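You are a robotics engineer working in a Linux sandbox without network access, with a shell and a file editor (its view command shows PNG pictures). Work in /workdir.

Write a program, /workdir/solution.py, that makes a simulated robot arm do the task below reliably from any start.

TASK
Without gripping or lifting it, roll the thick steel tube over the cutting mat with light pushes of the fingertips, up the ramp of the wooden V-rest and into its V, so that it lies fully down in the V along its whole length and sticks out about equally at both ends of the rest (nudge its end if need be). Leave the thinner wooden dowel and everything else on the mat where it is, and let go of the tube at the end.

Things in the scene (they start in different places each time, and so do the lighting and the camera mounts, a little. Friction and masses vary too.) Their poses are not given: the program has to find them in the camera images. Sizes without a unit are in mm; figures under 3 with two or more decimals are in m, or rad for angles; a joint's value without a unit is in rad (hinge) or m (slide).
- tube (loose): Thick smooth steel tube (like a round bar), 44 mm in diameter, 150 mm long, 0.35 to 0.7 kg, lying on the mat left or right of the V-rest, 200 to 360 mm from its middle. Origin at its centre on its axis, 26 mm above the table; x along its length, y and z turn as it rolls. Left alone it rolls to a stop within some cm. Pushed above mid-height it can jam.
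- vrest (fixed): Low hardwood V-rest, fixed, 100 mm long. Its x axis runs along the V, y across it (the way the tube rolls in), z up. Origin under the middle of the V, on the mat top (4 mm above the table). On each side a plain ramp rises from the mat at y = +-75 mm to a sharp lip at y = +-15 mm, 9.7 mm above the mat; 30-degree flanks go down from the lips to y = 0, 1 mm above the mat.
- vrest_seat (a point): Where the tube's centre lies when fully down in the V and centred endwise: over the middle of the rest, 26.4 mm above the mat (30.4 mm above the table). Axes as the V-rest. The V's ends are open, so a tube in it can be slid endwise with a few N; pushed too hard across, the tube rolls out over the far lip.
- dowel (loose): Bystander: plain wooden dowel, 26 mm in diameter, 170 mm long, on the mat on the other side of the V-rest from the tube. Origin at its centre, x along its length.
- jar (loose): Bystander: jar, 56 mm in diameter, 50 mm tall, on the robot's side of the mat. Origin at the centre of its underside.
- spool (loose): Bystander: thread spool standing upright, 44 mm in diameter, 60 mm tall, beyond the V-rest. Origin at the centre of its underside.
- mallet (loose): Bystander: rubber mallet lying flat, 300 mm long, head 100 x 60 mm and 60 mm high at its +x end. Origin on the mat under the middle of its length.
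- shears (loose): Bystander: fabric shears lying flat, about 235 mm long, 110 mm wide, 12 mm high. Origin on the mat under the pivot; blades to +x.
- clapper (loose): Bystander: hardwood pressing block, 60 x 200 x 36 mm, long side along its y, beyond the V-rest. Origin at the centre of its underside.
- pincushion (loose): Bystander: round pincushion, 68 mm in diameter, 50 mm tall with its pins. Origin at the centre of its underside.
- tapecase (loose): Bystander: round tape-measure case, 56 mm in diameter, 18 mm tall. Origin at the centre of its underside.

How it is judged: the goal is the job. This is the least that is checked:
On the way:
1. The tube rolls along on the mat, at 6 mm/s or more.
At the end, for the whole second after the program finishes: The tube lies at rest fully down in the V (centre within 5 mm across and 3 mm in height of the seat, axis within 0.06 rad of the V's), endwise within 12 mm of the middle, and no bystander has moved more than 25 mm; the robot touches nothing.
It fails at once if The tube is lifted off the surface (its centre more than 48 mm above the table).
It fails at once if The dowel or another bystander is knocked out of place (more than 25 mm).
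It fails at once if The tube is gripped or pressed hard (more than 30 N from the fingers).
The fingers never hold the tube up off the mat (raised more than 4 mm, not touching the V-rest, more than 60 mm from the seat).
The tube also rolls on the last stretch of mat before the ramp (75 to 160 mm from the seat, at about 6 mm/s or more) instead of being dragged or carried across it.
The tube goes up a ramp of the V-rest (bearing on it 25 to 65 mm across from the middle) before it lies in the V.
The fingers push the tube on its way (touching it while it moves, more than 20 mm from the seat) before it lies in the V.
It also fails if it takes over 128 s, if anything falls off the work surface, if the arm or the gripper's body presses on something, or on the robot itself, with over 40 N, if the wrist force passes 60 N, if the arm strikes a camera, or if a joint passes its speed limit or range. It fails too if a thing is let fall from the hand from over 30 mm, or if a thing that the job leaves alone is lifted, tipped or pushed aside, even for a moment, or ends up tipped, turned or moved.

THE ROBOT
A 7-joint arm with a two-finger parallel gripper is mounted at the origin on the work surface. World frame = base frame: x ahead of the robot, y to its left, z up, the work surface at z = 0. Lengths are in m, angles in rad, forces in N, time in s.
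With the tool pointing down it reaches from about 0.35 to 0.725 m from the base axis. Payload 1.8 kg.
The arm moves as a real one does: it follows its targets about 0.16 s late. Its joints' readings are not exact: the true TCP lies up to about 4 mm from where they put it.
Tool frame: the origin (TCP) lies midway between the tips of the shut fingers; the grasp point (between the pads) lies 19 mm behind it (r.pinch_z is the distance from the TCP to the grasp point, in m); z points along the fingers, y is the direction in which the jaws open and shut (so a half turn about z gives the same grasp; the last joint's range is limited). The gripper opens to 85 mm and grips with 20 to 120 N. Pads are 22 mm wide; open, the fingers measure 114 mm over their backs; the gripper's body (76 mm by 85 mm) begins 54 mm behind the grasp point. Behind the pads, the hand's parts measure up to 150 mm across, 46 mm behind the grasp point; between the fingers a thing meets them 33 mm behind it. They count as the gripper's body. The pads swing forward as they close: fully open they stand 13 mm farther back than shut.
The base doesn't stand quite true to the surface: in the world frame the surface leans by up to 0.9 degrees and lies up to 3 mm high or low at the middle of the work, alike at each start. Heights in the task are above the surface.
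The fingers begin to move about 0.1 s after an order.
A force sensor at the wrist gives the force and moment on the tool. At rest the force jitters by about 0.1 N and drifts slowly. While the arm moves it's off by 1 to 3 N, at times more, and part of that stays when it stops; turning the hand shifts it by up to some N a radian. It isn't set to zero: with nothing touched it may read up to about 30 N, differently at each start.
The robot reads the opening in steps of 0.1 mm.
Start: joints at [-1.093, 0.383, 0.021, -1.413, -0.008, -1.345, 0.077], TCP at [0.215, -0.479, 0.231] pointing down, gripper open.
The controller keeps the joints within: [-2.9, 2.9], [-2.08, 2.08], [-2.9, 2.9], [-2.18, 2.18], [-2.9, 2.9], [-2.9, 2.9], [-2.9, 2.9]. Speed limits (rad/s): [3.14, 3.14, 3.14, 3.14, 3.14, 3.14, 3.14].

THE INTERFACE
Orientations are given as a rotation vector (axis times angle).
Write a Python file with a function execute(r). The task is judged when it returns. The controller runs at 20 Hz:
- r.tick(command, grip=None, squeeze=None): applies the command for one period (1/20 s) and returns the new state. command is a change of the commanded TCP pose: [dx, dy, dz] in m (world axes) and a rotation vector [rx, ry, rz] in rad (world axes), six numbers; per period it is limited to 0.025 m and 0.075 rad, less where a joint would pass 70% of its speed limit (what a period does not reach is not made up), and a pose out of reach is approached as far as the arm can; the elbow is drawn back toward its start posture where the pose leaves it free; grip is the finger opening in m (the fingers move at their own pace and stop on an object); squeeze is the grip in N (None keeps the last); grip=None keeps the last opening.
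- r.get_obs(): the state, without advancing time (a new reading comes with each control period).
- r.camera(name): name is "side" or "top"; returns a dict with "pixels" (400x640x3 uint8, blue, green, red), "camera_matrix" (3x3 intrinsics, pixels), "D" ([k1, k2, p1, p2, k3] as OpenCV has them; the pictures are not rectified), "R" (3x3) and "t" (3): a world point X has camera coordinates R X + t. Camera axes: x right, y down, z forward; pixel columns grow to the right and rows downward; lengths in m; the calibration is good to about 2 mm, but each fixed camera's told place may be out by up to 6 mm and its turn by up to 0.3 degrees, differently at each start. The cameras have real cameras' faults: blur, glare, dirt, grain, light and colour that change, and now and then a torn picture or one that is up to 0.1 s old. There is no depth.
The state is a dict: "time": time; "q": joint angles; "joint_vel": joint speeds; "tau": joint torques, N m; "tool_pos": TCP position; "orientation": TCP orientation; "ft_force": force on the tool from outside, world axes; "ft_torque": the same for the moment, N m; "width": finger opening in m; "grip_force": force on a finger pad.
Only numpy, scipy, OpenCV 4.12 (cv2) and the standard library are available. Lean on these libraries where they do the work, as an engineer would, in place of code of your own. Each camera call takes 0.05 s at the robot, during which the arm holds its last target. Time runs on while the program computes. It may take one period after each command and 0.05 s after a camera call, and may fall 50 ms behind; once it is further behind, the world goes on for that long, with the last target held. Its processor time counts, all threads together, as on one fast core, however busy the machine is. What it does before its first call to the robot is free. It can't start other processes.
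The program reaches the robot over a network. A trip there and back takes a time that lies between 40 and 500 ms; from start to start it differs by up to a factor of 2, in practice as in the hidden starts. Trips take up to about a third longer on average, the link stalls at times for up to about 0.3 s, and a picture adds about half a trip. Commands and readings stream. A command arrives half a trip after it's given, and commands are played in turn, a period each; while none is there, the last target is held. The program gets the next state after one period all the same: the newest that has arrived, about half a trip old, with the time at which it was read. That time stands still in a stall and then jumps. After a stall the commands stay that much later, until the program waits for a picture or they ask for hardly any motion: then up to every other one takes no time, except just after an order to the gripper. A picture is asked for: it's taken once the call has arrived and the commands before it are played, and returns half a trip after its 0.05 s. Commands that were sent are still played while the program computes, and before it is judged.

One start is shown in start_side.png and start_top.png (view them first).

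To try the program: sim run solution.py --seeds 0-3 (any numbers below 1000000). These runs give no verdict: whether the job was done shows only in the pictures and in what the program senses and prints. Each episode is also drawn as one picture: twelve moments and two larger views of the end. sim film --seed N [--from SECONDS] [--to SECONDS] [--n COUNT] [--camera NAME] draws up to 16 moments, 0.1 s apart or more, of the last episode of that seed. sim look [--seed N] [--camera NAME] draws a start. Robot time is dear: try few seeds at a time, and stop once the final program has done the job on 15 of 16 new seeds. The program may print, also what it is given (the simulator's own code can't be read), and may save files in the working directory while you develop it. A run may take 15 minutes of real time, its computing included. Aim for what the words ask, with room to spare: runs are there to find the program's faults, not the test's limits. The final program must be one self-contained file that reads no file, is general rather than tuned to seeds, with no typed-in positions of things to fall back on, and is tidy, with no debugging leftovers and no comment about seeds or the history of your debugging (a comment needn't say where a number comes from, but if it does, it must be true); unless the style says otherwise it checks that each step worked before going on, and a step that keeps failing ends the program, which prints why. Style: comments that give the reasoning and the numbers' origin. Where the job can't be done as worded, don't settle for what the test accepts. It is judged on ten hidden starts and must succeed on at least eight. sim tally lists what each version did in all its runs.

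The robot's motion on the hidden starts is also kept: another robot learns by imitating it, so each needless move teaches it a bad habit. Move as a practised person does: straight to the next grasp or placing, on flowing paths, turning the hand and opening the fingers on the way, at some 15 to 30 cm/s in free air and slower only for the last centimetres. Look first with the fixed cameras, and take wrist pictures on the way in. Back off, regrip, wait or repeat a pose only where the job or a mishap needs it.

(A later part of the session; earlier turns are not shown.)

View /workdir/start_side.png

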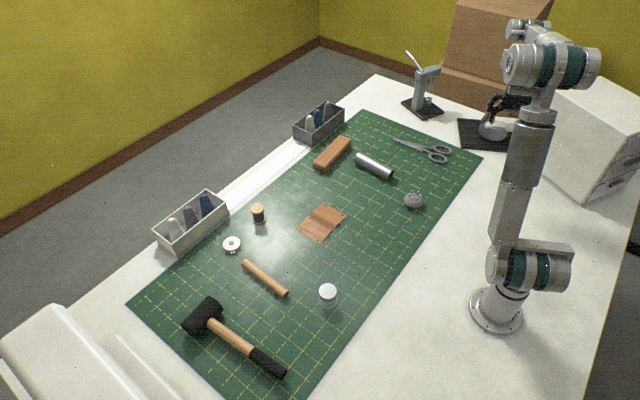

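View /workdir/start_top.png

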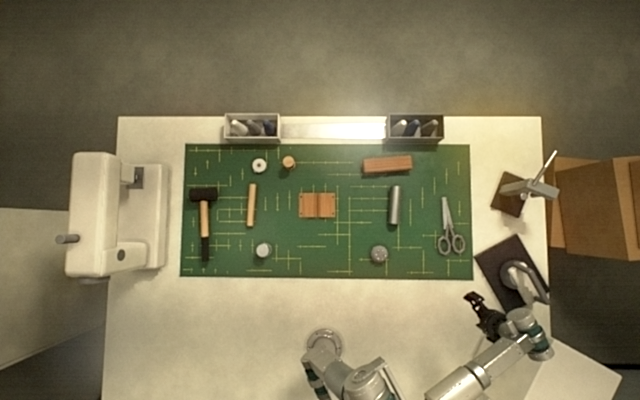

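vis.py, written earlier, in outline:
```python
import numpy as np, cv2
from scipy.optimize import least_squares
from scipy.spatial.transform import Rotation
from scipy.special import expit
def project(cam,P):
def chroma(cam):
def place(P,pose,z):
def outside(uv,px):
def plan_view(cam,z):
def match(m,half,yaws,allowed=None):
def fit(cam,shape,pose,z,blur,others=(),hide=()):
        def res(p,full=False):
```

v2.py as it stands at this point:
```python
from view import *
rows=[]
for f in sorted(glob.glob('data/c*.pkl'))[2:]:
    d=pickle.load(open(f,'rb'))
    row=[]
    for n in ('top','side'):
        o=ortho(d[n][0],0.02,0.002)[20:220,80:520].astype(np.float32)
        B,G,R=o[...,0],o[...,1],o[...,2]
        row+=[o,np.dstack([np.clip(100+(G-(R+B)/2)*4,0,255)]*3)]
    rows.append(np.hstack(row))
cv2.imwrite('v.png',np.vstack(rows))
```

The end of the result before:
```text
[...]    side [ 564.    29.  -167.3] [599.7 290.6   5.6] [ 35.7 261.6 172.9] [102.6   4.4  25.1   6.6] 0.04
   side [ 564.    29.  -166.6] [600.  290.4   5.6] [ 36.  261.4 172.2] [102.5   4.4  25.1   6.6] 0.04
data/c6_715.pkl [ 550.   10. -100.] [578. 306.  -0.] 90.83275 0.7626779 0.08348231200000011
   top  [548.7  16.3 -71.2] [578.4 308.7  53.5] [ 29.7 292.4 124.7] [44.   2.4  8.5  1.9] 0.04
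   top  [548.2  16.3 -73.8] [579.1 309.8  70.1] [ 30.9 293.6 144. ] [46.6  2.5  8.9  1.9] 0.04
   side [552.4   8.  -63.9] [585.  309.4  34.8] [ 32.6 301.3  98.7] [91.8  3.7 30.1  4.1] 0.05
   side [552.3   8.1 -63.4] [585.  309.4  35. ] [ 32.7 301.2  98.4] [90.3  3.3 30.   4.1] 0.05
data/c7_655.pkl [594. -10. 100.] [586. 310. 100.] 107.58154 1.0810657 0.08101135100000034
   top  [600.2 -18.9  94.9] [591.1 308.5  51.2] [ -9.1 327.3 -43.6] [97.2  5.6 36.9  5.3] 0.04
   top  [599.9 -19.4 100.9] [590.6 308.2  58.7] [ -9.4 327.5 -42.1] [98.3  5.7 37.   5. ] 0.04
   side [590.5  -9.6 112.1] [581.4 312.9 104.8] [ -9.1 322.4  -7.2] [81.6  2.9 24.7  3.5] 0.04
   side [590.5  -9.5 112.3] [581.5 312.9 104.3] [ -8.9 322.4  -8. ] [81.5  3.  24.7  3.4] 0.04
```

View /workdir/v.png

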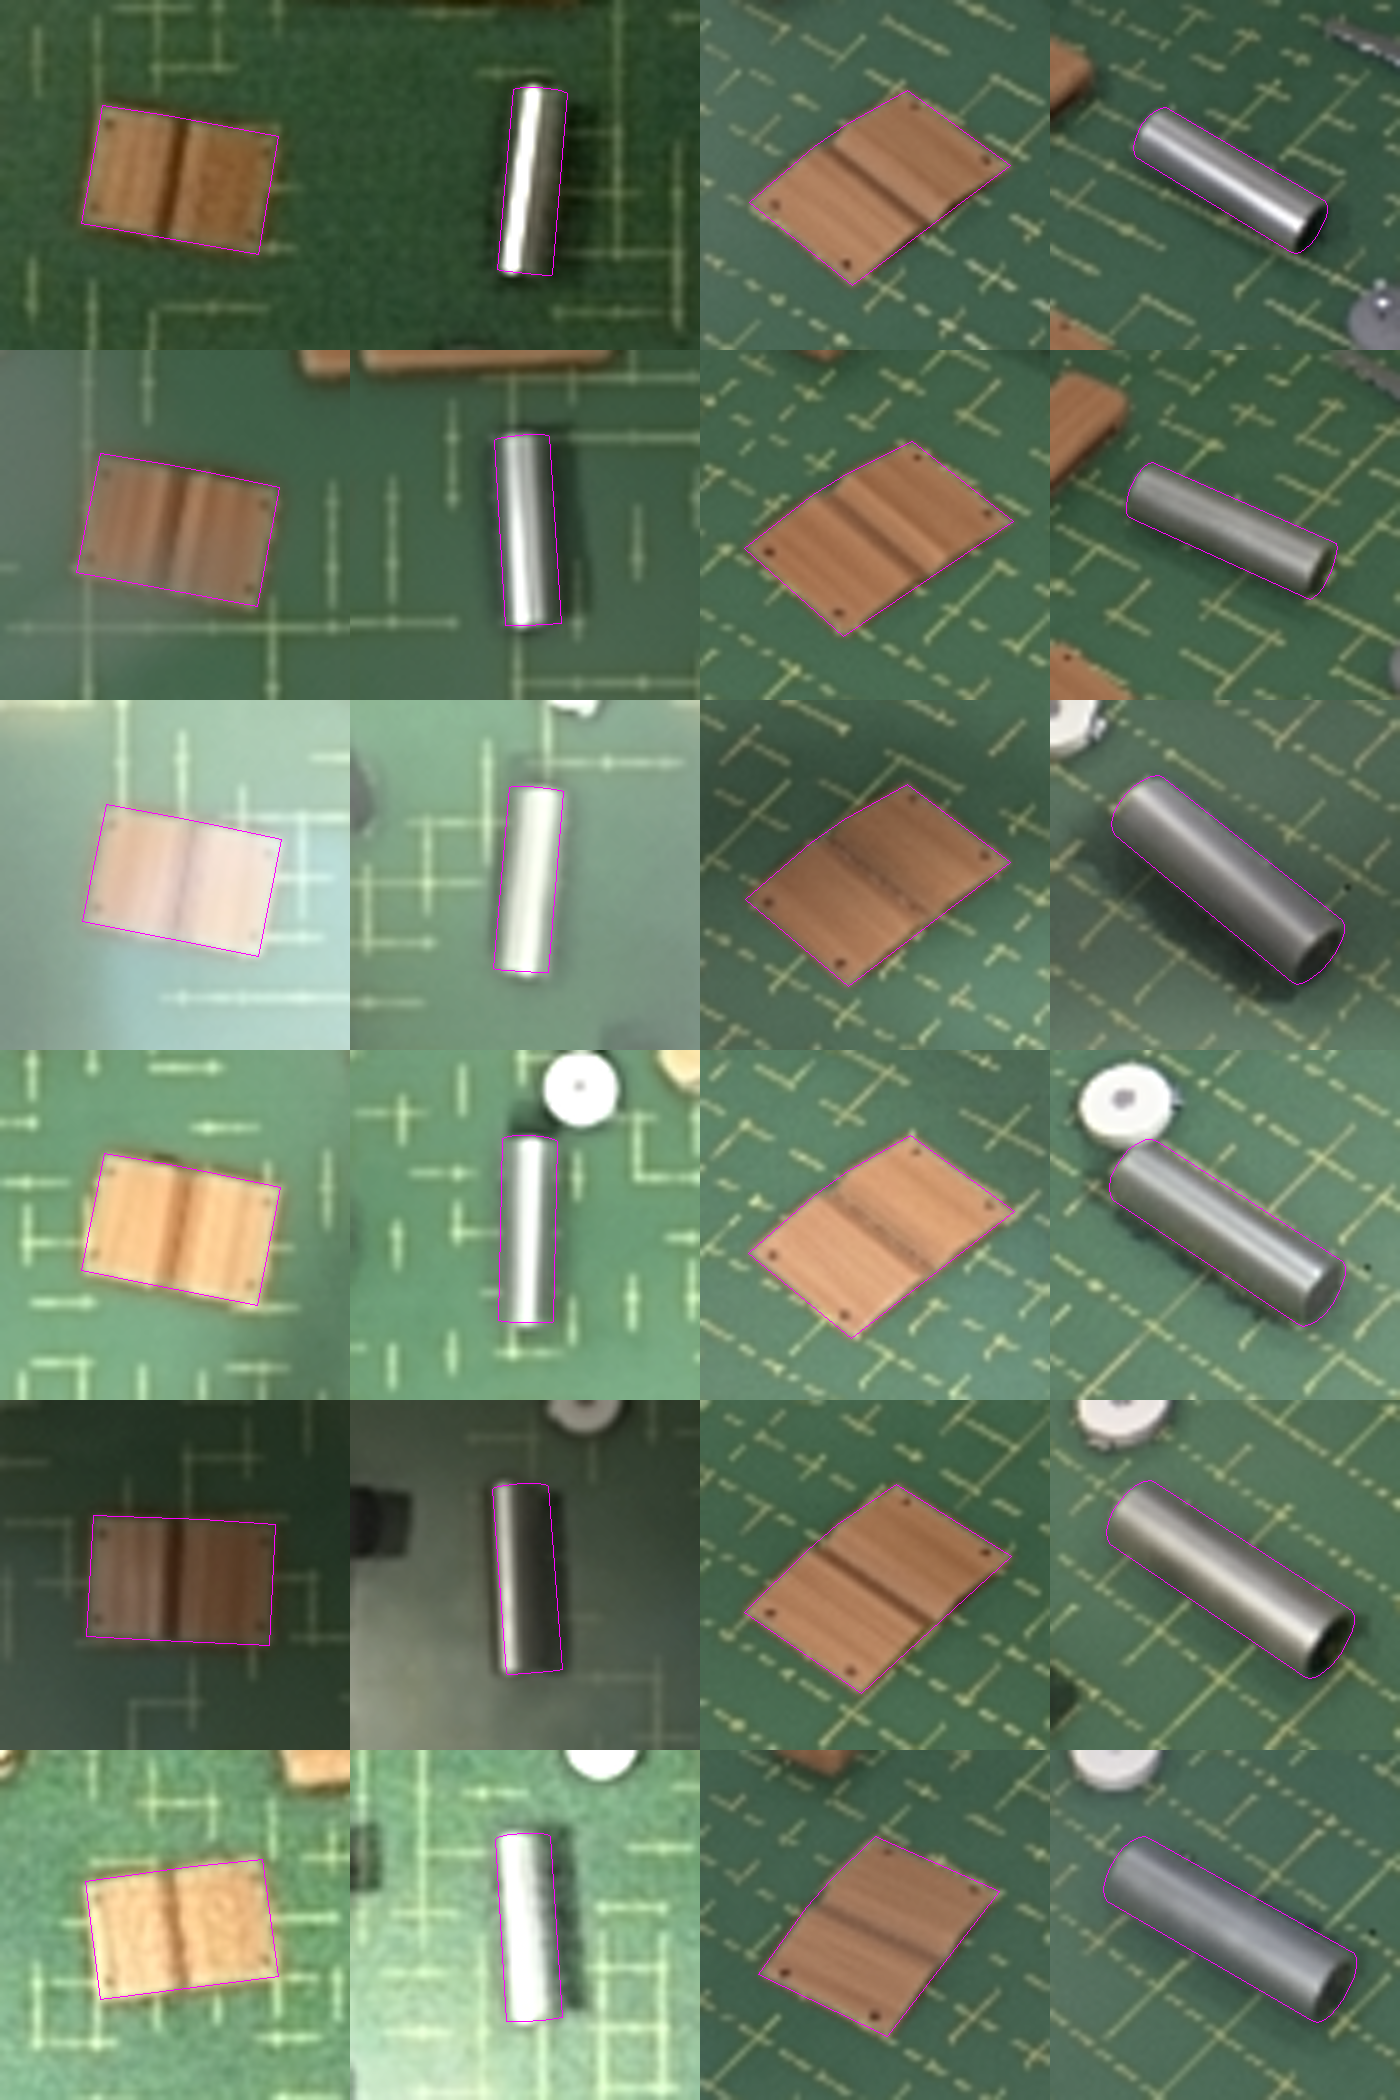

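```bash
cd /workdir; cat > lib.py <<'E'
import pickle
np.set_printoptions(precision=1,suppress=True,linewidth=150)
def hand(yaw,lean=0.):
    return Rotation.from_euler('z',yaw)*Rotation.from_euler('x',lean)*Rotation.from_matrix([[0,-1,0],[-1,0,0],[0,0,-1]])
class Arm:
    def __init__(s,r):
        s.r=r;s.o=r.get_obs();s.p=s.o['tool_pos'].copy();s.R=Rotation.from_rotvec(s.o['orientation']);s.log=[];s.pics=[]
    def step(s,p,R,grip=None):
        s.o=s.r.tick(np.r_[p-s.p,(R*s.R.inv()).as_rotvec()],grip=grip);s.p=np.array(p);s.R=R;s.log.append((s.p,s.o));return s.o
    def move(s,p,R,v=.2,grip=None):
        p0,R0=s.p.copy(),s.R;w=(R*R0.inv()).as_rotvec();p=np.array(p)
        n=int(max(np.linalg.norm(p-p0)/v,np.linalg.norm(w)/.7,.2)*20)+1
        for i in range(1,n+1):
            u=i/n;u=u*u*(3-2*u);s.step(p0+u*(p-p0),Rotation.from_rotvec(u*w)*R0,grip)
    def wait(s,n):
        return np.mean([s.step(s.p,s.R)['ft_force'] for i in range(n)][-4:],0)
    def touch(s):
        f0=s.wait(14)
        for i in range(200):
            o=s.step(s.p-[0,0,.0003],s.R)
            if o['ft_force'][2]-f0[2]>3:break
        L=[(o['tool_pos'][2]*1e3,o['ft_force'][2]-f0[2]) for _,o in s.log[-4:]]
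        for i in range(8):
            o=s.step(s.p+[0,0,.0004],s.R);L.append((o['tool_pos'][2]*1e3,o['ft_force'][2]-f0[2]))
        print('touch',o['tool_pos']*1e3,np.array(L).T)
    def look(s):
        c={n:s.r.camera(n) for n in('top','side')};s.pics.append((c,s.r.get_obs()));return c
E
cat > e1.py <<'E'
def execute(r):
    a=Arm(r);c=a.look()
    rest,tube,_,_=survey(c.values())
    rest=np.mean([fit(c[n],REST,rest,MAT,BLUR[n])[0] for n in c],0);tube=np.mean([fit(c[n],TUBE,tube,MAT+RAD,BLUR[n])[0] for n in c],0)
    print(rest*1e3,tube*1e3);sg=np.sign(rest[1]-tube[1])
    fw=lambda y:sg*np.array([-np.sin(y),np.cos(y)])
    yaw=tube[2];p=tube[:2]-fw(yaw)*.06
    a.move([*p,.1],hand(yaw));a.move([*p,.002],hand(yaw),.1);a.touch()
    z=a.p[2]+.008
    a.move([*p,z],hand(yaw));p=p+fw(yaw)*.022;a.move([*p,z],hand(yaw),.05)
    cen=p+fw(yaw)*.033
    for k in range(4):
        f0=a.wait(6);n0=len(a.log)
        for i in range(20):
            yaw+=-.0035;cen=cen+fw(yaw)*.0018
            a.step([*(cen-fw(yaw)*.033),z],hand(yaw))
        a.wait(8);print((np.array([o['ft_force'] for _,o in a.log[n0::2]])-f0).T)
        c=a.look();g=np.r_[cen,yaw]
        print('cmd',g*1e3,[fit(c[n],TUBE,g,MAT+RAD,BLUR[n])[0]*1e3 for n in c])
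    a.move(a.p+[0,0,.08],a.R)
    for p in([.43,.12],[.66,.13],[.44,-.12]):
        a.move([*p,.08],hand(0));a.move([*p,.002],hand(0),.1);a.touch();a.move([*p,.08],hand(0))
    a.look()
    pickle.dump((a.log,a.pics),open('data/e1.pkl','wb'))
E
sed '/^if __name__/,$d' vis.py > v0.py; cat v0.py lib.py e1.py > t.py; sim run t.py --seeds 3
```

```text
seed 3: ran (39.2 s, 0.26 s of it while the program computed)
  peaks (forces smoothed over 0.04 s; joint_speed as a share of its limit): {'wrist_N': 13.3, 'joint_speed': 0.34}
  printed:
    [548.1 -30.   29.3] [ 587.  -311.1  -83.1]
    touch [ 577.1 -372.9   -8.2] [[-8.  -8.  -8.1 -8.1 -8.1 -8.1 -8.1 -8.1 -8.2 -8.2 -8.2 -8.2]
     [ 1.9  2.1  2.7  3.4  4.4  5.6  6.6  7.9  8.3  9.1  9.3  9.4]]
    [[ 0.3  0.8  0.7  0.4  0.2  0.2  1.   0.7  0.7  0.4  0.3  0.2  0.5  0.4]
     [-0.2  0.4  0.3  0.7 -0.3  0.7  0.2  0.8  0.3  0.2  0.   0.1 -0.7  0.1]
     [ 0.4 -0.  -0.3 -0.2 -0.5 -0.5 -0.3 -0.1 -0.7 -0.1  0.1  0.   0.6  0.3]]
    cmd [ 590.9 -280.4 -153.1] [array([ 585.7, -272.4,  -90.8]), array([ 594.5, -272.2, -112. ])]
    [[-0.1 -0.2 -0.1 -0.  -0.2  0.2 -0.  -0.1 -0.2 -0.1 -0.1  0.3  0.   0.1]
     [ 0.1  0.3  0.2  0.4 -0.   0.3  0.4  0.3 -1.1  0.2 -0.2  0.1 -0.2  0.3]
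     [ 0.5  0.4  0.3  0.1  0.5 -0.1  0.6  0.2  0.8  1.  -0.1  0.5  0.1  0.7]]
    cmd [ 597.7 -245.  -223.1] [array([ 592.1, -236.1, -121.2]), array([ 600.8, -239.8,  -99. ])]
    [[ 0.1 -0.   0.3  0.1  0.1  0.2  0.2 -0.5 -0.9  0.1  0.6  0.  -0.1  0.4]
     [-0.1  0.1 -0.2 -0.  -0.2 -0.8  0.4 -1.1 -0.   0.1  0.3  0.2 -0.1 -0.2]
     [ 0.2  0.1  0.1 -0.4 -0.   0.1 -0.4  1.3 -0.  -0.1 -0.1  0.6  0.1  0.1]]
    cmd [ 606.9 -210.3 -293.1] [array([ 595.7, -200.7, -114.2]), array([ 605. , -206.3,  -83.9])]
    [[-0.   0.1 -0.  -0.2 -0.   0.1 -1.  -0.6 -0.2 -0.2  0.6 -0.2 -0.   0.1]
     [-0.1 -0.2 -0.   0.  -0.1 -0.3 -1.8 -0.9  0.2 -0.6  1.3  0.2 -0.1  0.2]
     [ 0.   0.1 -0.1 -0.4  0.1  0.4  0.9  0.4  0.4  0.7 -0.6 -0.1  0.1  0.2]]
    cmd [ 618.6 -176.2 -363.1] [array([ 602.6, -159. , -129.3]), array([ 609.6, -162.3,  -96.7])]
    touch [425.2 118.6  -9.1] [[-8.3 -8.6 -8.9 -8.9 -8.9 -8.9 -9.  -9.  -9.  -9.1 -9.1 -9.1]
     [-0.  -0.1  1.2  3.5  4.3  5.9  7.6  9.4 11.2 12.7 12.8 12.4]]
    touch [655.1 128.3  -7. ] [[-6.9 -6.9 -6.9 -6.9 -6.9 -6.9 -7.  -7.  -7.  -7.  -7.  -7. ]
     [ 1.4  1.3  1.9  3.4  4.1  4.9  6.9  8.1  8.3  9.3  9.6  9.5]]
    touch [ 435.1 -121.7   -9.1] [[-8.3 -8.7 -8.9 -9.  -9.  -9.  -9.  -9.  -9.  -9.1 -9.1 -9.1]
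     [ 0.1  0.2  1.1  3.7  4.6  5.8  8.6  9.9 11.4 13.  13.2 13.4]]
seed 3 drawn, picture: /workdir/pics/film_9_3.png
1 run
```

View /workdir/pics/film_9_3.png

```bash
cd /workdir; cat > sheet.py <<'E'
import pickle,sys,cv2,numpy as np
from vis import *
log,pics=pickle.load(open(sys.argv[1],'rb'))[:2]
T=[]
for c,o in pics:
    col=[]
    for n in('top','side'):
        if n not in c: col.append(np.zeros((360,360,3),np.uint8));continue
        p=o['tool_pos'].copy(); 
        if p[2]>.2 and p[0]<.3:p=np.array([.56,0,0])
        p[2]=.03
        u=(project(c[n],p)[0]-60).astype(int)
        col.append(cv2.resize(c[n]['pixels'][u[1]:u[1]+120,u[0]:u[0]+120],None,fx=3,fy=3,interpolation=cv2.INTER_CUBIC))
    T.append(np.vstack(col))
while len(T)%5:T.append(T[0]*0)
cv2.imwrite('v.png',np.vstack([np.hstack(T[i:i+5]) for i in range(0,len(T),5)]))
E
python3 sheet.py data/e1.pkl
```

View /workdir/v.png

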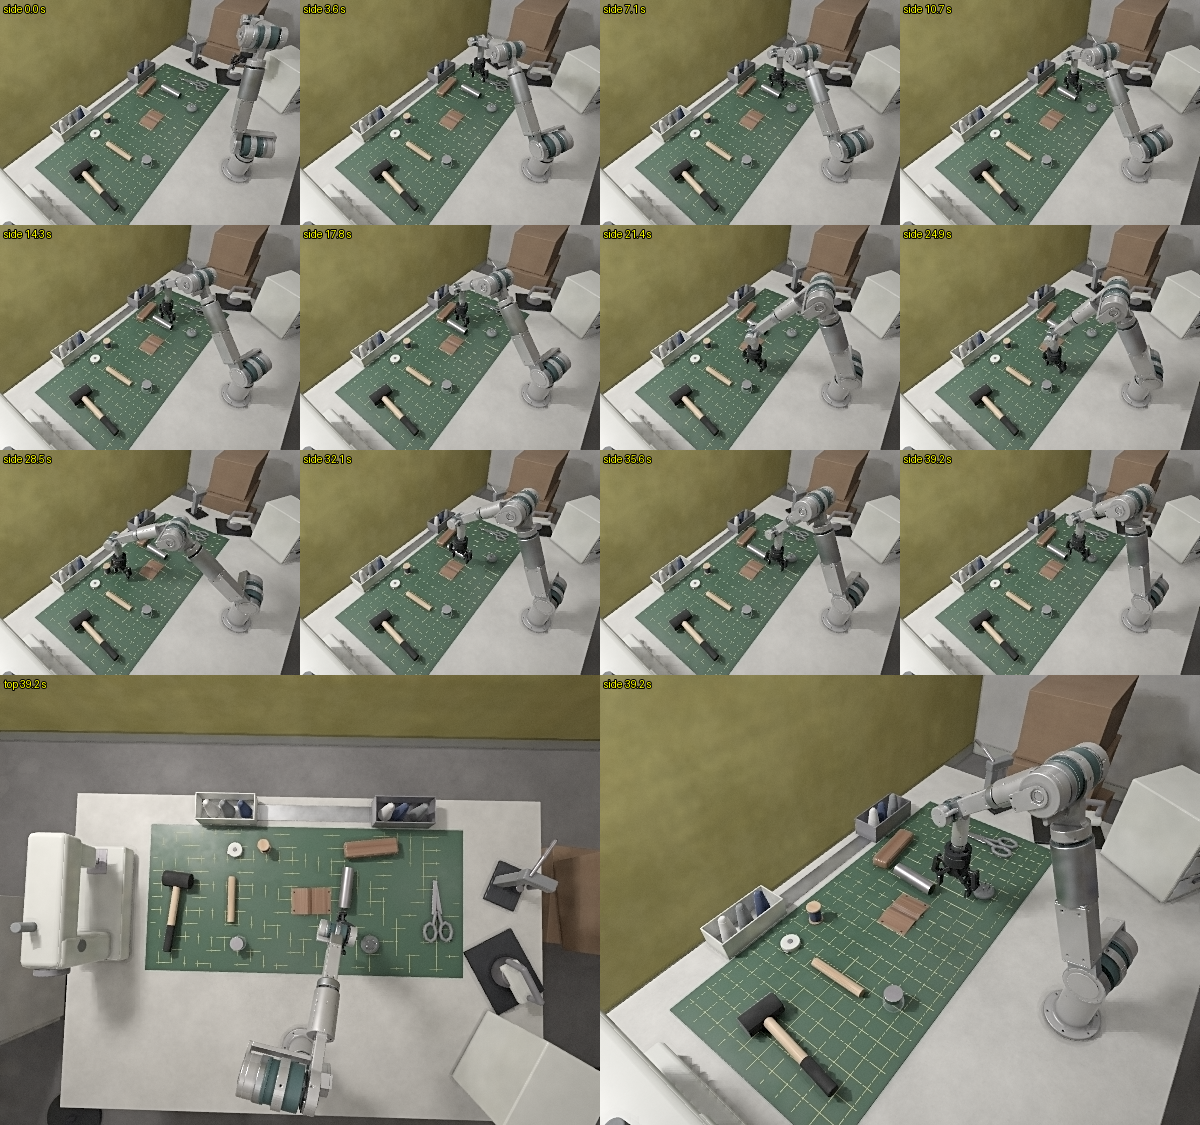

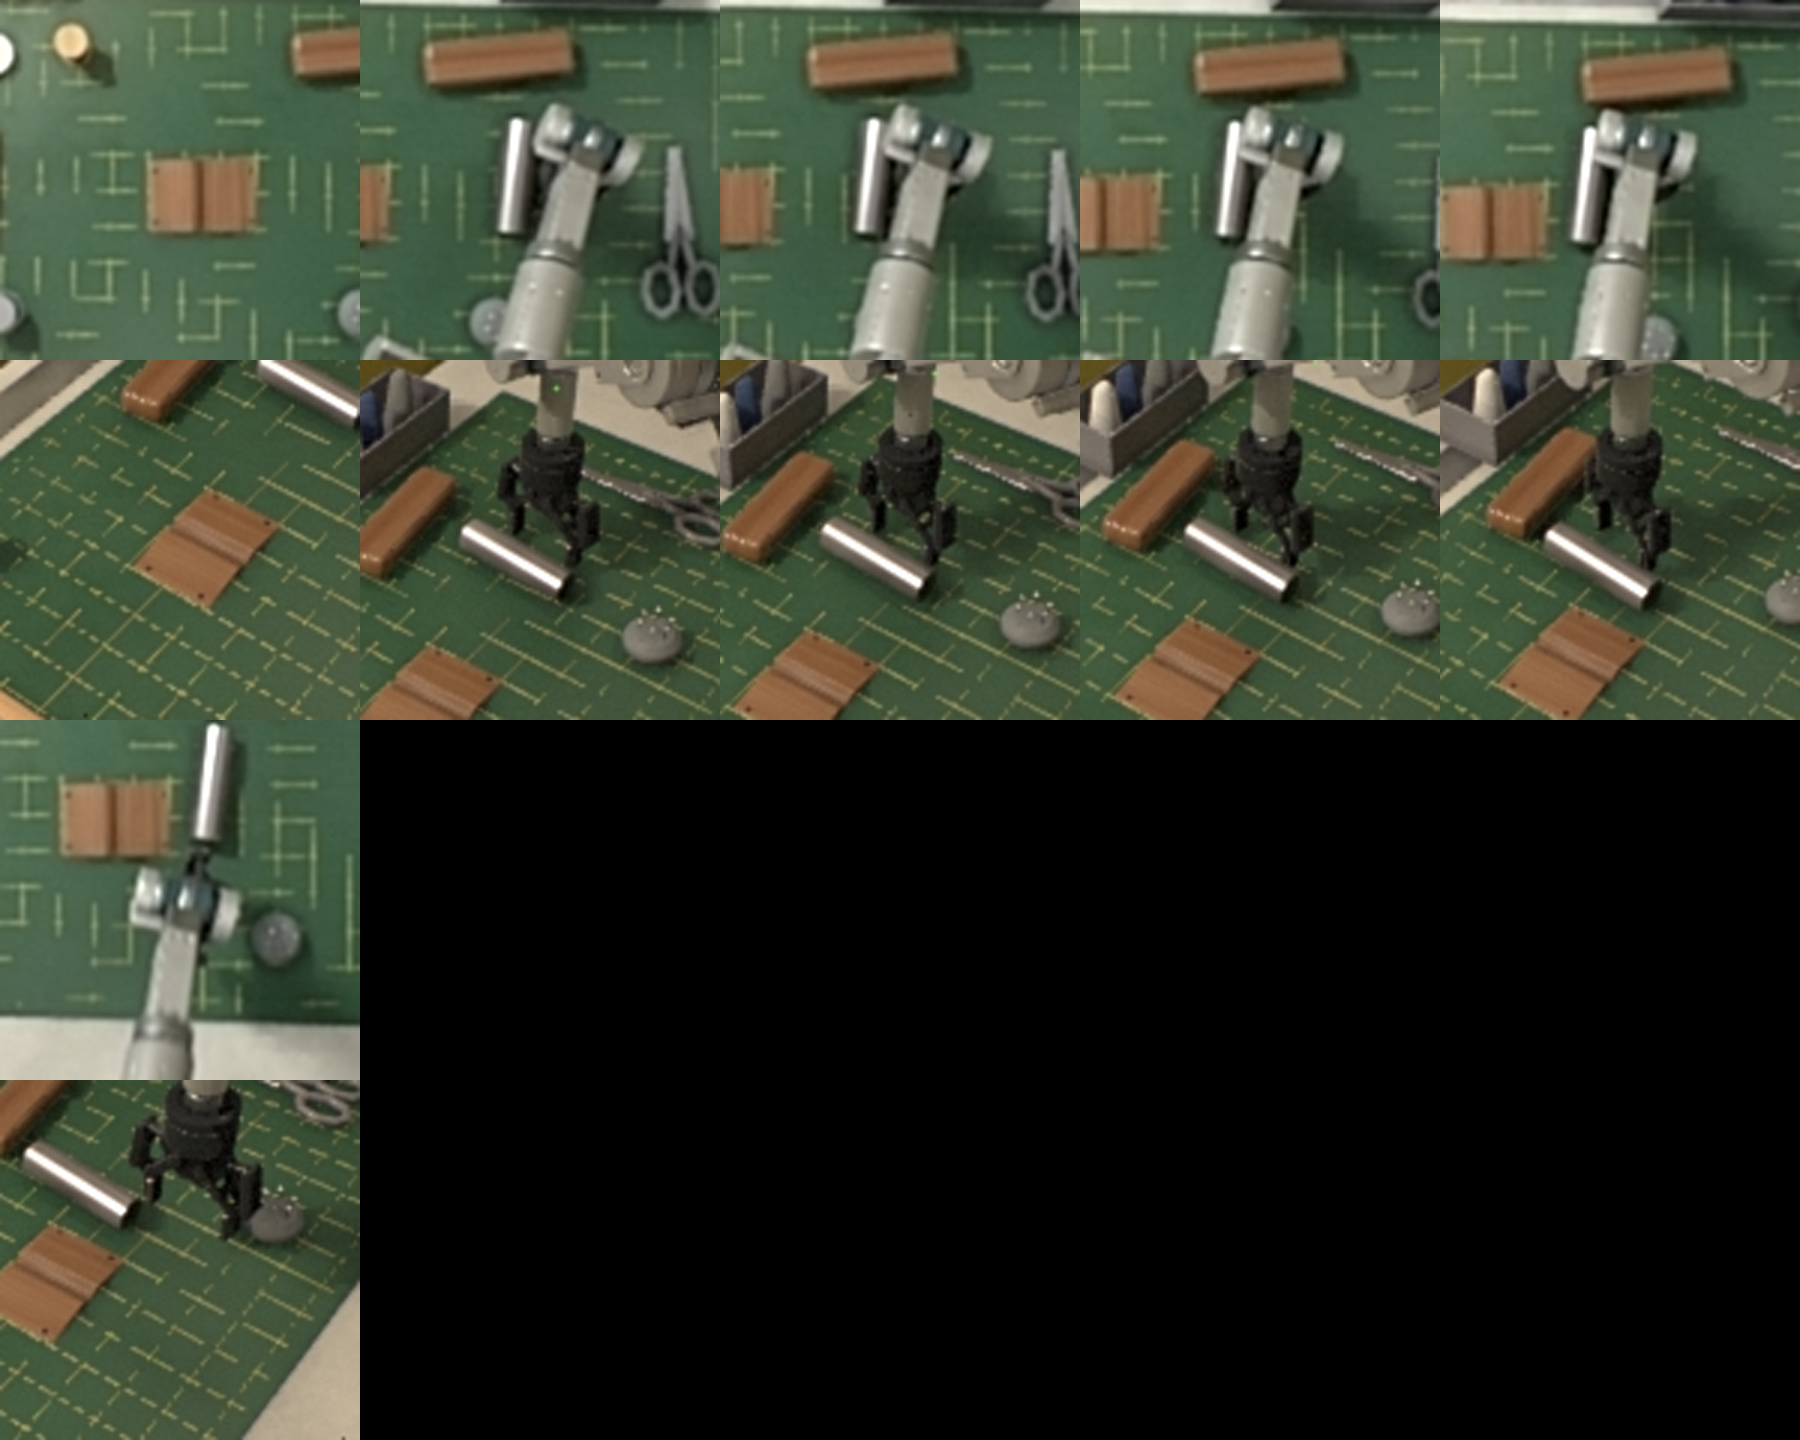

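```bash
cd /workdir; cat >> lib.py <<'E'
def zmat(p): return -.0078+.0087*(p[0]-.55)+.0008*p[1]
def start(r):
    a=Arm(r);c=a.look()
    rest,tube,_,_=survey(c.values())
    rs={n:fit(c[n],REST,rest,MAT,BLUR[n])[0] for n in c}
    tube=np.mean([fit(c[n],TUBE,tube,MAT+RAD,BLUR[n])[0] for n in c],0)
    return a,rs,np.mean(list(rs.values()),0),tube
def rel(p,q):
    c,s=np.cos(q[2]),np.sin(q[2]);d=p-q
    return np.array([c*d[0]+s*d[1],-s*d[0]+c*d[1],d[2]])
E
cat > e2.py <<'E'
def execute(r):
    a,rs,rest,tube=start(r)
    print(rest*1e3,tube*1e3);sg=np.sign(rest[1]-tube[1])
    fw=lambda y:sg*np.array([-np.sin(y),np.cos(y)])
    yaw=tube[2];p=tube[:2]-fw(yaw)*.055
    a.move([*p,.1],hand(yaw));a.move([*p,zmat(p)+.008],hand(yaw),.15)
    cen=p+fw(yaw)*.033;f0=a.wait(10);n0=len(a.log);L=[]
    while True:
        y=(cen-rest[:2])@fw(rest[2])
        if y>-.002:break
        u=np.clip((y+.2)/.1,0,1);hy=yaw+(rest[2]-yaw)*u
        cen=cen+fw(yaw)*(.003 if y<-.11 else .0015)
        h=np.clip((y-.022+.075)/.06,0,1)*.0097
        o=a.step([*(cen-fw(hy)*.033),zmat(cen)+.008+h],hand(hy))
        L.append([((o['tool_pos'][:2]-rest[:2])@fw(rest[2])+.033)*1e3,*(o['ft_force']-f0),o['ft_torque'][2]*100])
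    print(np.array(L)[-90::4].T)
    print(a.wait(12)-f0);a.look()
    a.move(a.p+[*(-fw(hy)*.12),.12],a.R);a.wait(6);c=a.look()
    for n in c:
        g=fit(c[n],TUBE,rest,MAT+.0264,BLUR[n],[place(REST,rs[n],MAT)]);print(n,rel(g[0],rs[n])*1e3,g[1:])
    pickle.dump((a.log,a.pics),open('data/e2_%d.pkl'%(rest[2]>0),'wb'))
E
cat v0.py lib.py e2.py > t.py; sim run t.py --seeds 0-1; python3 sheet.py data/e2_0.pkl; mv v.png v0.png; python3 sheet.py data/e2_1.pkl; python3 -c "
import cv2,numpy as np;cv2.imwrite('v.png',np.hstack([cv2.imread(f)[:,360:1080] for f in('v0.png','v.png')]))"
```

View /workdir/v.png

```text
seed 0: ran (16.23 s, 0.24 s of it while the program computed)
  peaks (forces smoothed over 0.04 s; joint_speed as a share of its limit): {'wrist_N': 3.93, 'joint_speed': 0.35}
  printed:
    [ 579.   -21.2 -193.9] [ 571.6 -252.2   38.1]
    [[-187.5 -175.2 -165.3 -152.5 -139.8 -129.3 -118.1 -107.2 -102.6  -99.5  -93.6  -86.9  -79.6  -76.1  -74.5  -66.7  -51.9  -44.2  -42.5  -40.6  -36.5
       -28.4  -21.5]
     [   0.2    0.1   -0.4    0.4    0.2    0.4    0.8    0.7    0.3    0.8   -0.     0.     0.2    0.5    0.2    0.5    0.5    1.1    0.7    0.7    0.6
         0.3    0.5]
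     [  -0.5   -0.5   -1.    -0.7   -0.7   -0.3   -0.8   -0.2   -0.3   -0.8   -1.    -1.4   -1.3   -2.4   -3.4   -3.5   -2.9   -1.8   -2.2   -2.1   -2.7
        -3.3   -2.9]
     [   1.3    1.4    0.5    1.1    1.1    1.8    0.8    0.7    0.6    1.2    0.9    1.7    0.8    1.9    1.8    3.     2.     0.7    1.4    1.4    1.8
         1.9    2.3]
     [   9.8    7.1    8.3    6.7    7.1    8.3    8.6    7.2    8.3    9.5    9.7   10.6   11.1    7.5    9.7    9.9    7.5    6.9    7.7    8.8    9.1
         6.5    6.5]]
    [ 0.5 -0.5  0.7]
    top [-0.7 -2.2 -8.6] (np.float64(19.601738225357984), np.float64(2.8087294682786967))
    side [  4.   -0.4 -14.9] (np.float64(30.445629046743633), np.float64(3.6228718158521955))
seed 1: ran (16.92 s, 0.23 s of it while the program computed)
  peaks (forces smoothed over 0.04 s; joint_speed as a share of its limit): {'wrist_N': 5.96, 'joint_speed': 0.42}
  printed:
    [567.5  49.  183.2] [ 570.6 -305.7  -34. ]
    [[-182.5 -171.9 -158.3 -143.6 -133.1 -123.4 -115.  -103.   -94.8  -94.7  -86.8  -80.6  -78.   -77.4  -67.6  -57.1  -52.5  -43.8  -38.3  -34.5  -26.8
       -20.4   -2.4]
     [  -0.2   -0.6   -0.4    0.1    0.4    0.2    0.5    0.5    1.     0.6    0.8    1.2    0.9    0.5    0.9    0.7    0.3    0.3    0.7    1.     0.4
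         0.5    1.6]
     [  -0.7   -0.6    0.4   -0.1    0.    -0.2   -1.8   -0.6    0.1   -1.7   -1.    -0.9   -2.3   -4.6   -3.3   -2.7   -3.4   -3.2   -2.8   -3.7   -3.5
        -2.7    1.4]
     [   0.8    1.8    1.     0.2    0.6    0.8    1.1    0.2    0.6    0.4    0.8    1.2    1.4    3.5    3.2    1.6    2.8    2.7    2.6    2.3    2.2
         2.    -0.8]
     [   2.5    0.1    3.5    2.1    1.7    3.2   -2.2    3.3    1.4   -2.    -1.7   -2.3   -5.6    2.3    4.4    9.6    7.9   12.     8.4   10.8   11.5
        12.1    2. ]]
    [ 0.5 -0.7  0.6]
    top [ -0.3  -3.4 -32.5] (np.float64(22.85810568077029), np.float64(3.1511343692994704))
    side [ -2.7   0.1 -19.9] (np.float64(28.589272046881693), np.float64(3.4780253262925607))
seed 0 drawn, picture: /workdir/pics/film_11_0.png
seed 1 drawn, picture: /workdir/pics/film_11_1.png
2 run
```

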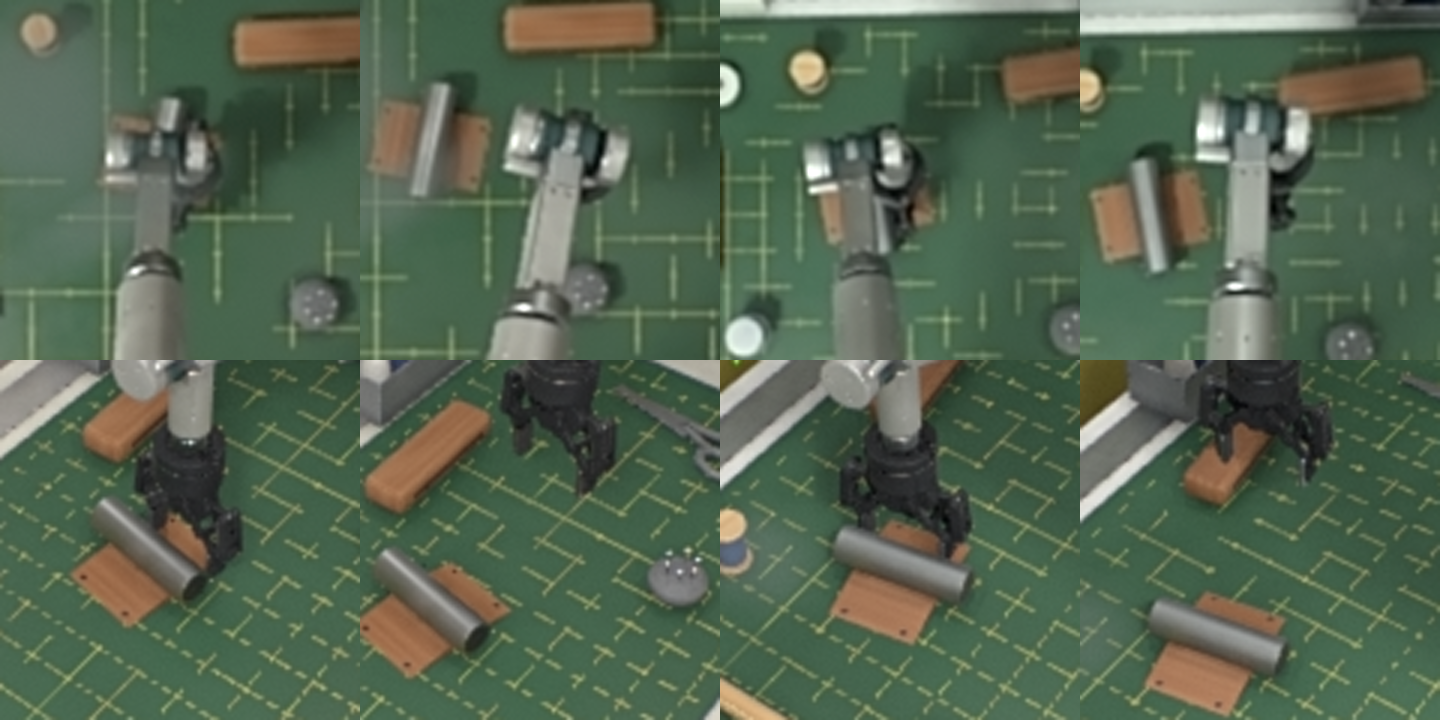

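```bash
cd /workdir; time (for s in $(seq 4 103); do for c in top side; do [ -f looks/${c}_$s.png ] || { f=$(sim look --seed $s --camera $c | cut -d' ' -f2); mv $f looks/${c}_$s.png; }; done; done); ls looks | wc -l
cat > reg.py <<'E'
# approximate calibration of the still pictures by aligning the mat's outline with calibrated captures
from vis import *
import pickle,glob
D=[pickle.load(open(f,'rb')) for f in sorted(glob.glob('data/c*.pkl'))]
def G(im):
    b,g,r=cv2.split(im.astype(np.float32));return cv2.GaussianBlur(g-r,(0,0),1)
def back(c,uv,z):
    n=cv2.undistortPoints(np.array(uv,float).reshape(-1,1,2),c['camera_matrix'],c['D'])[:,0]
    d=np.c_[n,np.ones(len(n))]@c['R'];o=-c['R'].T@c['t'];return o+d*((z-o[2])/d[:,2])[:,None]
out={}
for s in range(4,104):
    out[s]={}
    for n in('top','side'):
        ref=D[3][n][0];im=cv2.imread(f'looks/{n}_{s}.png')
        def M(im):
            g=G(im);m=(g>.45*np.median(g[170:260,250:400])).astype(np.uint8)
            m=cv2.morphologyEx(m,cv2.MORPH_OPEN,np.ones((5,5)))
            k=max(cv2.findContours(m,0,1)[0],key=cv2.contourArea);o=np.zeros(m.shape,np.float32);cv2.fillConvexPoly(o,cv2.convexHull(k),1);return o
        a,b=M(ref['pixels']),M(im);H=np.eye(2,3,dtype=np.float32)
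        try:
            for sg in(10,2): cc,H=cv2.findTransformECC(cv2.GaussianBlur(a,(0,0),sg),cv2.GaussianBlur(b,(0,0),sg),H,cv2.MOTION_EUCLIDEAN if sg==10 else cv2.MOTION_AFFINE,(3,40,1e-5))
        except Exception: cc=0
        P=np.array([[x,y,MAT] for x in(.35,.55,.75) for y in(-.5,0,.5)]);uv=project(ref,P)@H[:,:2].T+H[:,2]
        _,rv,t=cv2.solvePnP(P,uv,ref['camera_matrix'],ref['D'],cv2.Rodrigues(ref['R'])[0],ref['t'].copy().reshape(3,1),True)
        def f(p): return np.r_[(cv2.projectPoints(P,p[:3],p[3:],ref['camera_matrix'],ref['D'])[0][:,0]-uv).ravel(),(p[3:]-ref['t'])*30,(p[:3]-cv2.Rodrigues(ref['R'])[0].ravel())*30]
        p=least_squares(f,np.r_[cv2.Rodrigues(ref['R'])[0].ravel(),ref['t']]).x
        out[s][n]=dict(ref,pixels=im,R=cv2.Rodrigues(p[:3])[0],t=p[3:],cc=cc)
pickle.dump(out,open('data/looks.pkl','wb'))
E
python3 reg.py; cat > dist.py <<'E'
from vis import *
import pickle,view
exec(open('lib.py').read())
L=pickle.load(open('data/looks.pkl','rb'));rows=[]
for s,c in L.items():
    rest,tube,s1,s2=survey(c.values())
    R={n:fit(c[n],REST,rest,MAT,BLUR[n])[0] for n in c};T={n:fit(c[n],TUBE,tube,MAT+RAD,BLUR[n])[0] for n in c}
    q=rel(T['side'],R['side']);q2=rel(T['top'],R['top']);e=q[0]+np.tan(q[2])*(q[1]-np.sign(q[1])*.076)
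    rows.append([s,*R['side']*1e3,*T['side']*1e3,q[2]*1e3,e*1e3,*(q-q2)*1e3,s1,s2*100,min(c[n]['cc'] for n in c)*100])
rows=np.array(rows);np.set_printoptions(precision=0,threshold=1e6);print(rows);np.save('rows',rows)
print(np.percentile(abs(rows[:,8]),[20,50,70,80,90,95,100]))
E
python3 dist.py
```

```text
200
[[   4.  563.  -22. -197.  589. -267. -267.  -70.   84.   30.   46. -149.   59.   53.   99.]
 [   5.  584.   34.  -82.  541.  274. -126.  -44.  -69.    5.    1.  -12.  123.   93.  100.]
 [   6.  565.  -15.  -53.  597.  288.  -34.   19.   20.    1.   -2.   -2.   86.   93.  100.]
 [   7.  584.   54.  -92.  599. -262.  171.  263.  -20.   -2.    8.   81.  109.   65.   98.]
 [   8.  553.   56.  118.  586.  276.  -47. -165.   35.   -3.   -9.  -31.   73.   93.  100.]
 [   9.  587.  -16.  109.  578.  307.   98.  -11.   24.   19.   40.  117.   96.   53.   97.]
 [  10.  591.  -25. -132.  559. -248.   59.  191.  -31.    4.    4.   20.   98.  103.  100.]
 [  11.  540.    8. -187.  545.  311.  -98.   90.  -31.   13.   -4.  -46.   93.   85.  100.]
 [  12.  568.   37. -234.  600. -264.   11.  245.   48.   28.   13.  232.   62.   48.   95.]
 [  13.  587.   42. -102.  590. -244. -120.  -18.   36.   -2.    7.  -26.   78.   71.  100.]
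 [  14.  585.  -10.  145.  577.  284.   11. -134.    6.    7.   -7.  -37.   66.   63.  100.]
 [  15.  576.   41. -184.  574.  265.  -47.  136.  -24.    8.   -5.   18.   68.   63.  100.]
 [  16.  567.   -5.  -61.  536. -259.   64.  125.  -38.   -0.    2.  -71.  115.   96.   99.]
 [  17.  586.  -29.  -58.  549.  275.   22.   79.  -37.   -2.   -4.   22.   98.  102.  100.]
 [  18.  559.   30. -166.  594.  291.   -6.  159.   22.    0.   -4.  -27.  127.  102.  100.]
 [  19.  559.   48. -186.  555.  296.   -6.  180.  -20.    3.   -8.  -12.   93.  101.  100.]
 [  20.  552.    5.    5.  560.  261.  113.  108.   30.   50.  -16. -609.   51.   52.   96.]
 [  21.  583.   15. -169.  575.  311. -109.   59.  -44.    2.   -5.   -6.  104.   82.  100.]
 [  22.  558.  -23.   65.  563.  314.   68.    3.   28.    8.   -2.  -18.   99.  105.  100.]
 [  23.  576.   25. -158.  580. -270. -131.   27.   44.    3.    6.  -62.   70.   65.  100.]
 [  24.  554.   -4.    4.  578. -256. -119. -123.   45.    2.    4.   -8.   80.   47.  100.]
 [  25.  535.  -38.  -56.  532. -283.   51.  107.   -7.    7.    2.   19.   69.   98.  100.]
 [  26.  564.  -20.   77.  586.  287.  -74. -151.   11.   -3.   11.   21.  113.   69.   99.]
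 [  27.  581.  -10.  -73.  557. -242.  -80.   -7.   -6.    7.    3.   28.  106.   78.  100.]
 [  28.  587.   47. -181.  571. -253.   45.  225.  -13.    4.    4.  -40.   66.   78.  100.]
 [  29.  539.    7.  -92.  538. -289.  -37.   55.   14.    1.   10.    3.   96.   54.   99.]
 [  30.  549.   -3.   39.  582.  304. -115. -154.   10.    2.   -6.  -15.   89.   70.  100.]
 [  31.  587.  -35.  -17.  594. -283. -102.  -85.   25.    5.   -2.  -28.   95.   85.  100.]
 [  32.  544.   11.  -63.  576.  310.   31.   94.   34.    4.    2.  -56.   91.   74.  100.]
 [  33.  530.   -3. -109.  523. -280. -211. -101.   43.   11.   11. -176.   68.   53.   99.]
 [  34.  532.   42.   62.  560.  299.   55.   -8.   43.   -1.  -10.  -32.   73.   47.   98.]
 [  35.  555.    1.  180.  543.  254.  102.  -78.   20.    0.   -3.  -21.   85.   99.  100.]
 [  36.  546.   -1.  -32.  551. -290.   46.   78.   -3.    9.    1.  -29.   81.   81.  100.]
 [  37.  577.   23.   82.  546. -295. -125. -208.   -7.    8.   21.    6.  100.   96.   97.]
 [  38.  562.  -16.   47.  592.  260.  -29.  -76.   28.    6.   -9.   -9.   81.   46.  100.]
 [  39.  565.   14.  -79.  570.  304. -100.  -21.  -23.    5.   -9.  -26.   55.   66.  100.]
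 [  40.  579.   24. -179.  576.  307.  -50.  129.  -27.    2.   -1.   25.   98.   94.   99.]
 [  41.  594.   33.  123.  590.  274.   25.  -97.   10.    4.   -4.   17.   86.   65.  100.]
 [  42.  581.    4.   80.  544. -269.  -13.  -93.  -41.    9.   -2.  -39.   74.   80.  100.]
 [  43.  573.  -37.  134.  560. -274.  -80. -214.  -11.    1.    2.   -1.  106.   94.  100.]
 [  44.  541.  -21.  174.  573. -268.  -54. -229.   29.  -14.   36. -221.   54.   44.   94.]
 [  45.  568.   10.  124.  566.  302.   15. -110.   10.   -1.   -1.   16.  135.  109.  100.]
 [  46.  588.  -37.   44.  566. -258.   29.  -15.  -30.    6.    2.   29.   86.   81.  100.]
 [  47.  580.   32. -153.  563. -288.   79.  232.  -25.    5.   -1.  -45.   76.   52.   96.]
 [  48.  556.   11.   77.  572.  302.    4.  -73.   23.  -11.   51.    3.   81.   46.   99.]
 [  49.  557.   12.   48.  566. -301.   82.   34.  -14.    8.    5.  -23.   99.   81.  100.]
 [  50.  581.   38.  188.  558. -290.  -12. -200.  -35.    2.   -1.  -27.   71.   91.  100.]
 [  51.  591.  -13. -110.  582.  267.   47.  157.   -8.    3.   -8.   -3.  115.   73.   99.]
 [  52.  571.   13. -201.  549. -246. -150.   51.   22.   -2.    4.  -52.   80.   72.  100.]
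 [  53.  550.   -1.  664.  542.  256.   71. -593.   63.  100.  -67. -462.   42.   55.   96.]
 [  54.  546.    6.   27.  539.  280.  -82. -110.  -21.   -1.   -4.    5.  117.  108.  100.]
 [  55.  585.   46. -110.  565.  301.  102.  212.   -9.   -1.   -2.   -1.   90.  106.  100.]
 [  56.  579.  -43.   89.  572. -288.  -44. -133.   -6.    3.    6.    5.  117.  103.  100.]
 [  57.  576.    4.  -67.  561.  264.   40.  107.  -14.    1.    6.    0.  104.   82.  100.]
 [  58.  554.   41. -114.  590.  260.  -79.   35.   16.    3.   -1.   -7.   90.   87.  100.]
 [  59.  570.   42.  -49.  546.  268.  101.  151.  -13.    1.   -3.  -33.   96.   98.  100.]
 [  60.  553.  -44.  196.  558. -288.   93. -103.  -26.    1.   -1.  -23.   74.   85.   99.]
 [  61.  574.   69.  119.  433.  217. -252. -371. -156.   15.  -30. -274.   77.   36.   99.]
 [  62.  571.   29.  -81.  579.  308.   82.  162.   18.    3.   -4.  -25.   98.  109.  100.]
 [  63.  564.   88.  -19.  550. -228. -170. -151.   29.    5.  -12. -107.   87.   46.   99.]
 [  64.  589.   10.  -65.  586.  260.   14.   78.   -6.    3.   -2.    2.  116.  116.  100.]
 [  65.  536.    9. -110.  597.  287.  -99.   12.   32.    6.  -10.   77.   77.   76.  100.]
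 [  66.  589.   24.   41.  564.  304.  -23.  -64.  -28.   -5.    0.   -4.  106.  108.  100.]
 [  67.  560.  -30.  -87.  541. -248.  -65.   21.   -3.    3.    5.    6.   78.   75.  100.]
 [  68.  563.   39.   47.  570. -293.  -44.  -92.   16.    5.    5.  -46.   85.   73.  100.]
 [  69.  569.   10.   95.  538. -271.  -56. -152.  -27.    8.   -7.   47.   77.   63.  100.]
 [  70.  556.   29.  185.  581. -287. -135. -320.   46.    3.    3.   -9.   90.   97.  100.]
 [  71.  549.    3.   56.  549.  252.  -61. -116.   -7.    5.   -0.  -19.  104.  120.  100.]
 [  72.  586.  -47. -156.  552. -249. -126.   31.   -6.   32.   56. 1534.   66.   42.   43.]
 [  73.  552.  -11.  181.  546.  256. -108. -289.  -14.    8.  -13.    8.   55.   56.   99.]
 [  74.  588.   11.   66.  567.  288.   38.  -29.   -8.    4.   -2.  -38.  107.  101.  100.]
 [  75.  548.  -30.   71.  587. -302.   71.   -0.   20.    7.    5.  -20.   86.   71.  100.]
 [  76.  571.   27.   57.  536.  255.   81.   24.  -18.    4.    6.   41.   60.   69.   99.]
 [  77.  583.   11.  -68.  558. -255. -105.  -37.    1.    1.    6.    5.  110.  105.  100.]
 [  78.  560.   48.  137.  569. -259.  -57. -194.   13.    0.   10.  -20.  115.   58.  100.]
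 [  79.  589.  -41. -182.  540. -267.  -85.   97.  -22.    6.    4.  -48.   79.   99.  100.]
 [  80.  578.  -39.   35.  581. -288.   23.  -12.   -4.    6.    4.   -6.   72.   80.  100.]
 [  81.  561.  -21.   45.  551. -298. -111. -156.   10.   -0.    3.    4.   77.  104.  100.]
 [  82.  596.   41.  188.  591. -289.  -80. -268.    2.    9.   13.    3.   58.   54.   99.]
 [  83.  554.  -42.  -88.  558. -269.  -30.   57.   15.    1.    2.   11.  100.   84.  100.]
 [  84.  578.   45.  161.  549.  294. -118. -279.  -38.    5.  -13.  -72.   61.   69.  100.]
 [  85.  538.    5.  -10.  547. -268.    3.   14.    9.   11.    2.  -10.   90.   65.  100.]
 [  86.  573.  -23.  -52.  561. -279. -109.  -57.   12.    1.    9.  -19.   95.   89.   97.]
 [  87.  569.   30.   -9.  562.  263.  -10.   -1.   -9.    0.   -0.  -38.   99.   38.  100.]
 [  88.  547.   27.   69.  547. -298.  -97. -167.   19.    6.    4.  -30.   63.   76.  100.]
 [  89.  569.   39. -188.  553. -284.   17.  205.   -7.   -6.    6.  -51.   99.   63.  100.]
 [  90.  557.   27.  -32.  577.  264.   78.  110.   30.    0.   -3.   -6.   76.  107.  100.]
 [  91.  552.   44.  -92.  586.  304.   88.  179.   44.    2.   -6.    6.   92.   55.   98.]
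 [  92.  570.  -37.  -66.  573. -299. -143.  -77.   34.   -1.   24.  -17.  103.   63.   98.]
 [  93.  593.   11.  -21.  574.  259.  -23.   -1.  -24.    5.   -2.  -37.   97.  110.  100.]
 [  94.  549.   36. -176.  554.  272.   75.  251.    4.   -3.  -12.  -12.   69.   84.   97.]
 [  95.  566.   49.  -51.  560.  283.   45.   96.   -3.   -1.  -11.   -8.   90.   73.  100.]
 [  96.  576.   27.   -3.  587. -290.   61.   63.   -4.   -1.    5.  -57.  101.  101.  100.]
 [  97.  576.    3.  195.  557. -258. -136. -331.   -8.    0.    4.  -20.   99.   89.  100.]
 [  98.  589.   44.  -77.  542.  276. -136.  -58.  -73.   10.  -12.  -32.   84.   74.  100.]
 [  99.  765. -283.   51.  658. -507.   52.    1. -118.   93.  -63.  280.   52.   16.   83.]
 [ 100.  585.   11. -183.  596.  285.   89.  272.   16.    1.   -5.   12.  101.   87.  100.]
 [ 101.  591.  -11.   32.  593. -290.  -43.  -75.    8.    1.    5.   10.   94.   65.  100.]
 [ 102.  542.   12.  -78.  592. -292.   -8.   70.   58.    2.   -3.   -7.   90.   79.  100.]
 [ 103.  544.  -27.  131.  585.  261.   54.  -77.   63.    3.   -1.   42.  101.   63.   99.]]
[  8.  21.  30.  36.  45.  63. 156.]

real	3m13.650s
user	0m4.067s
sys	0m1.064s
```

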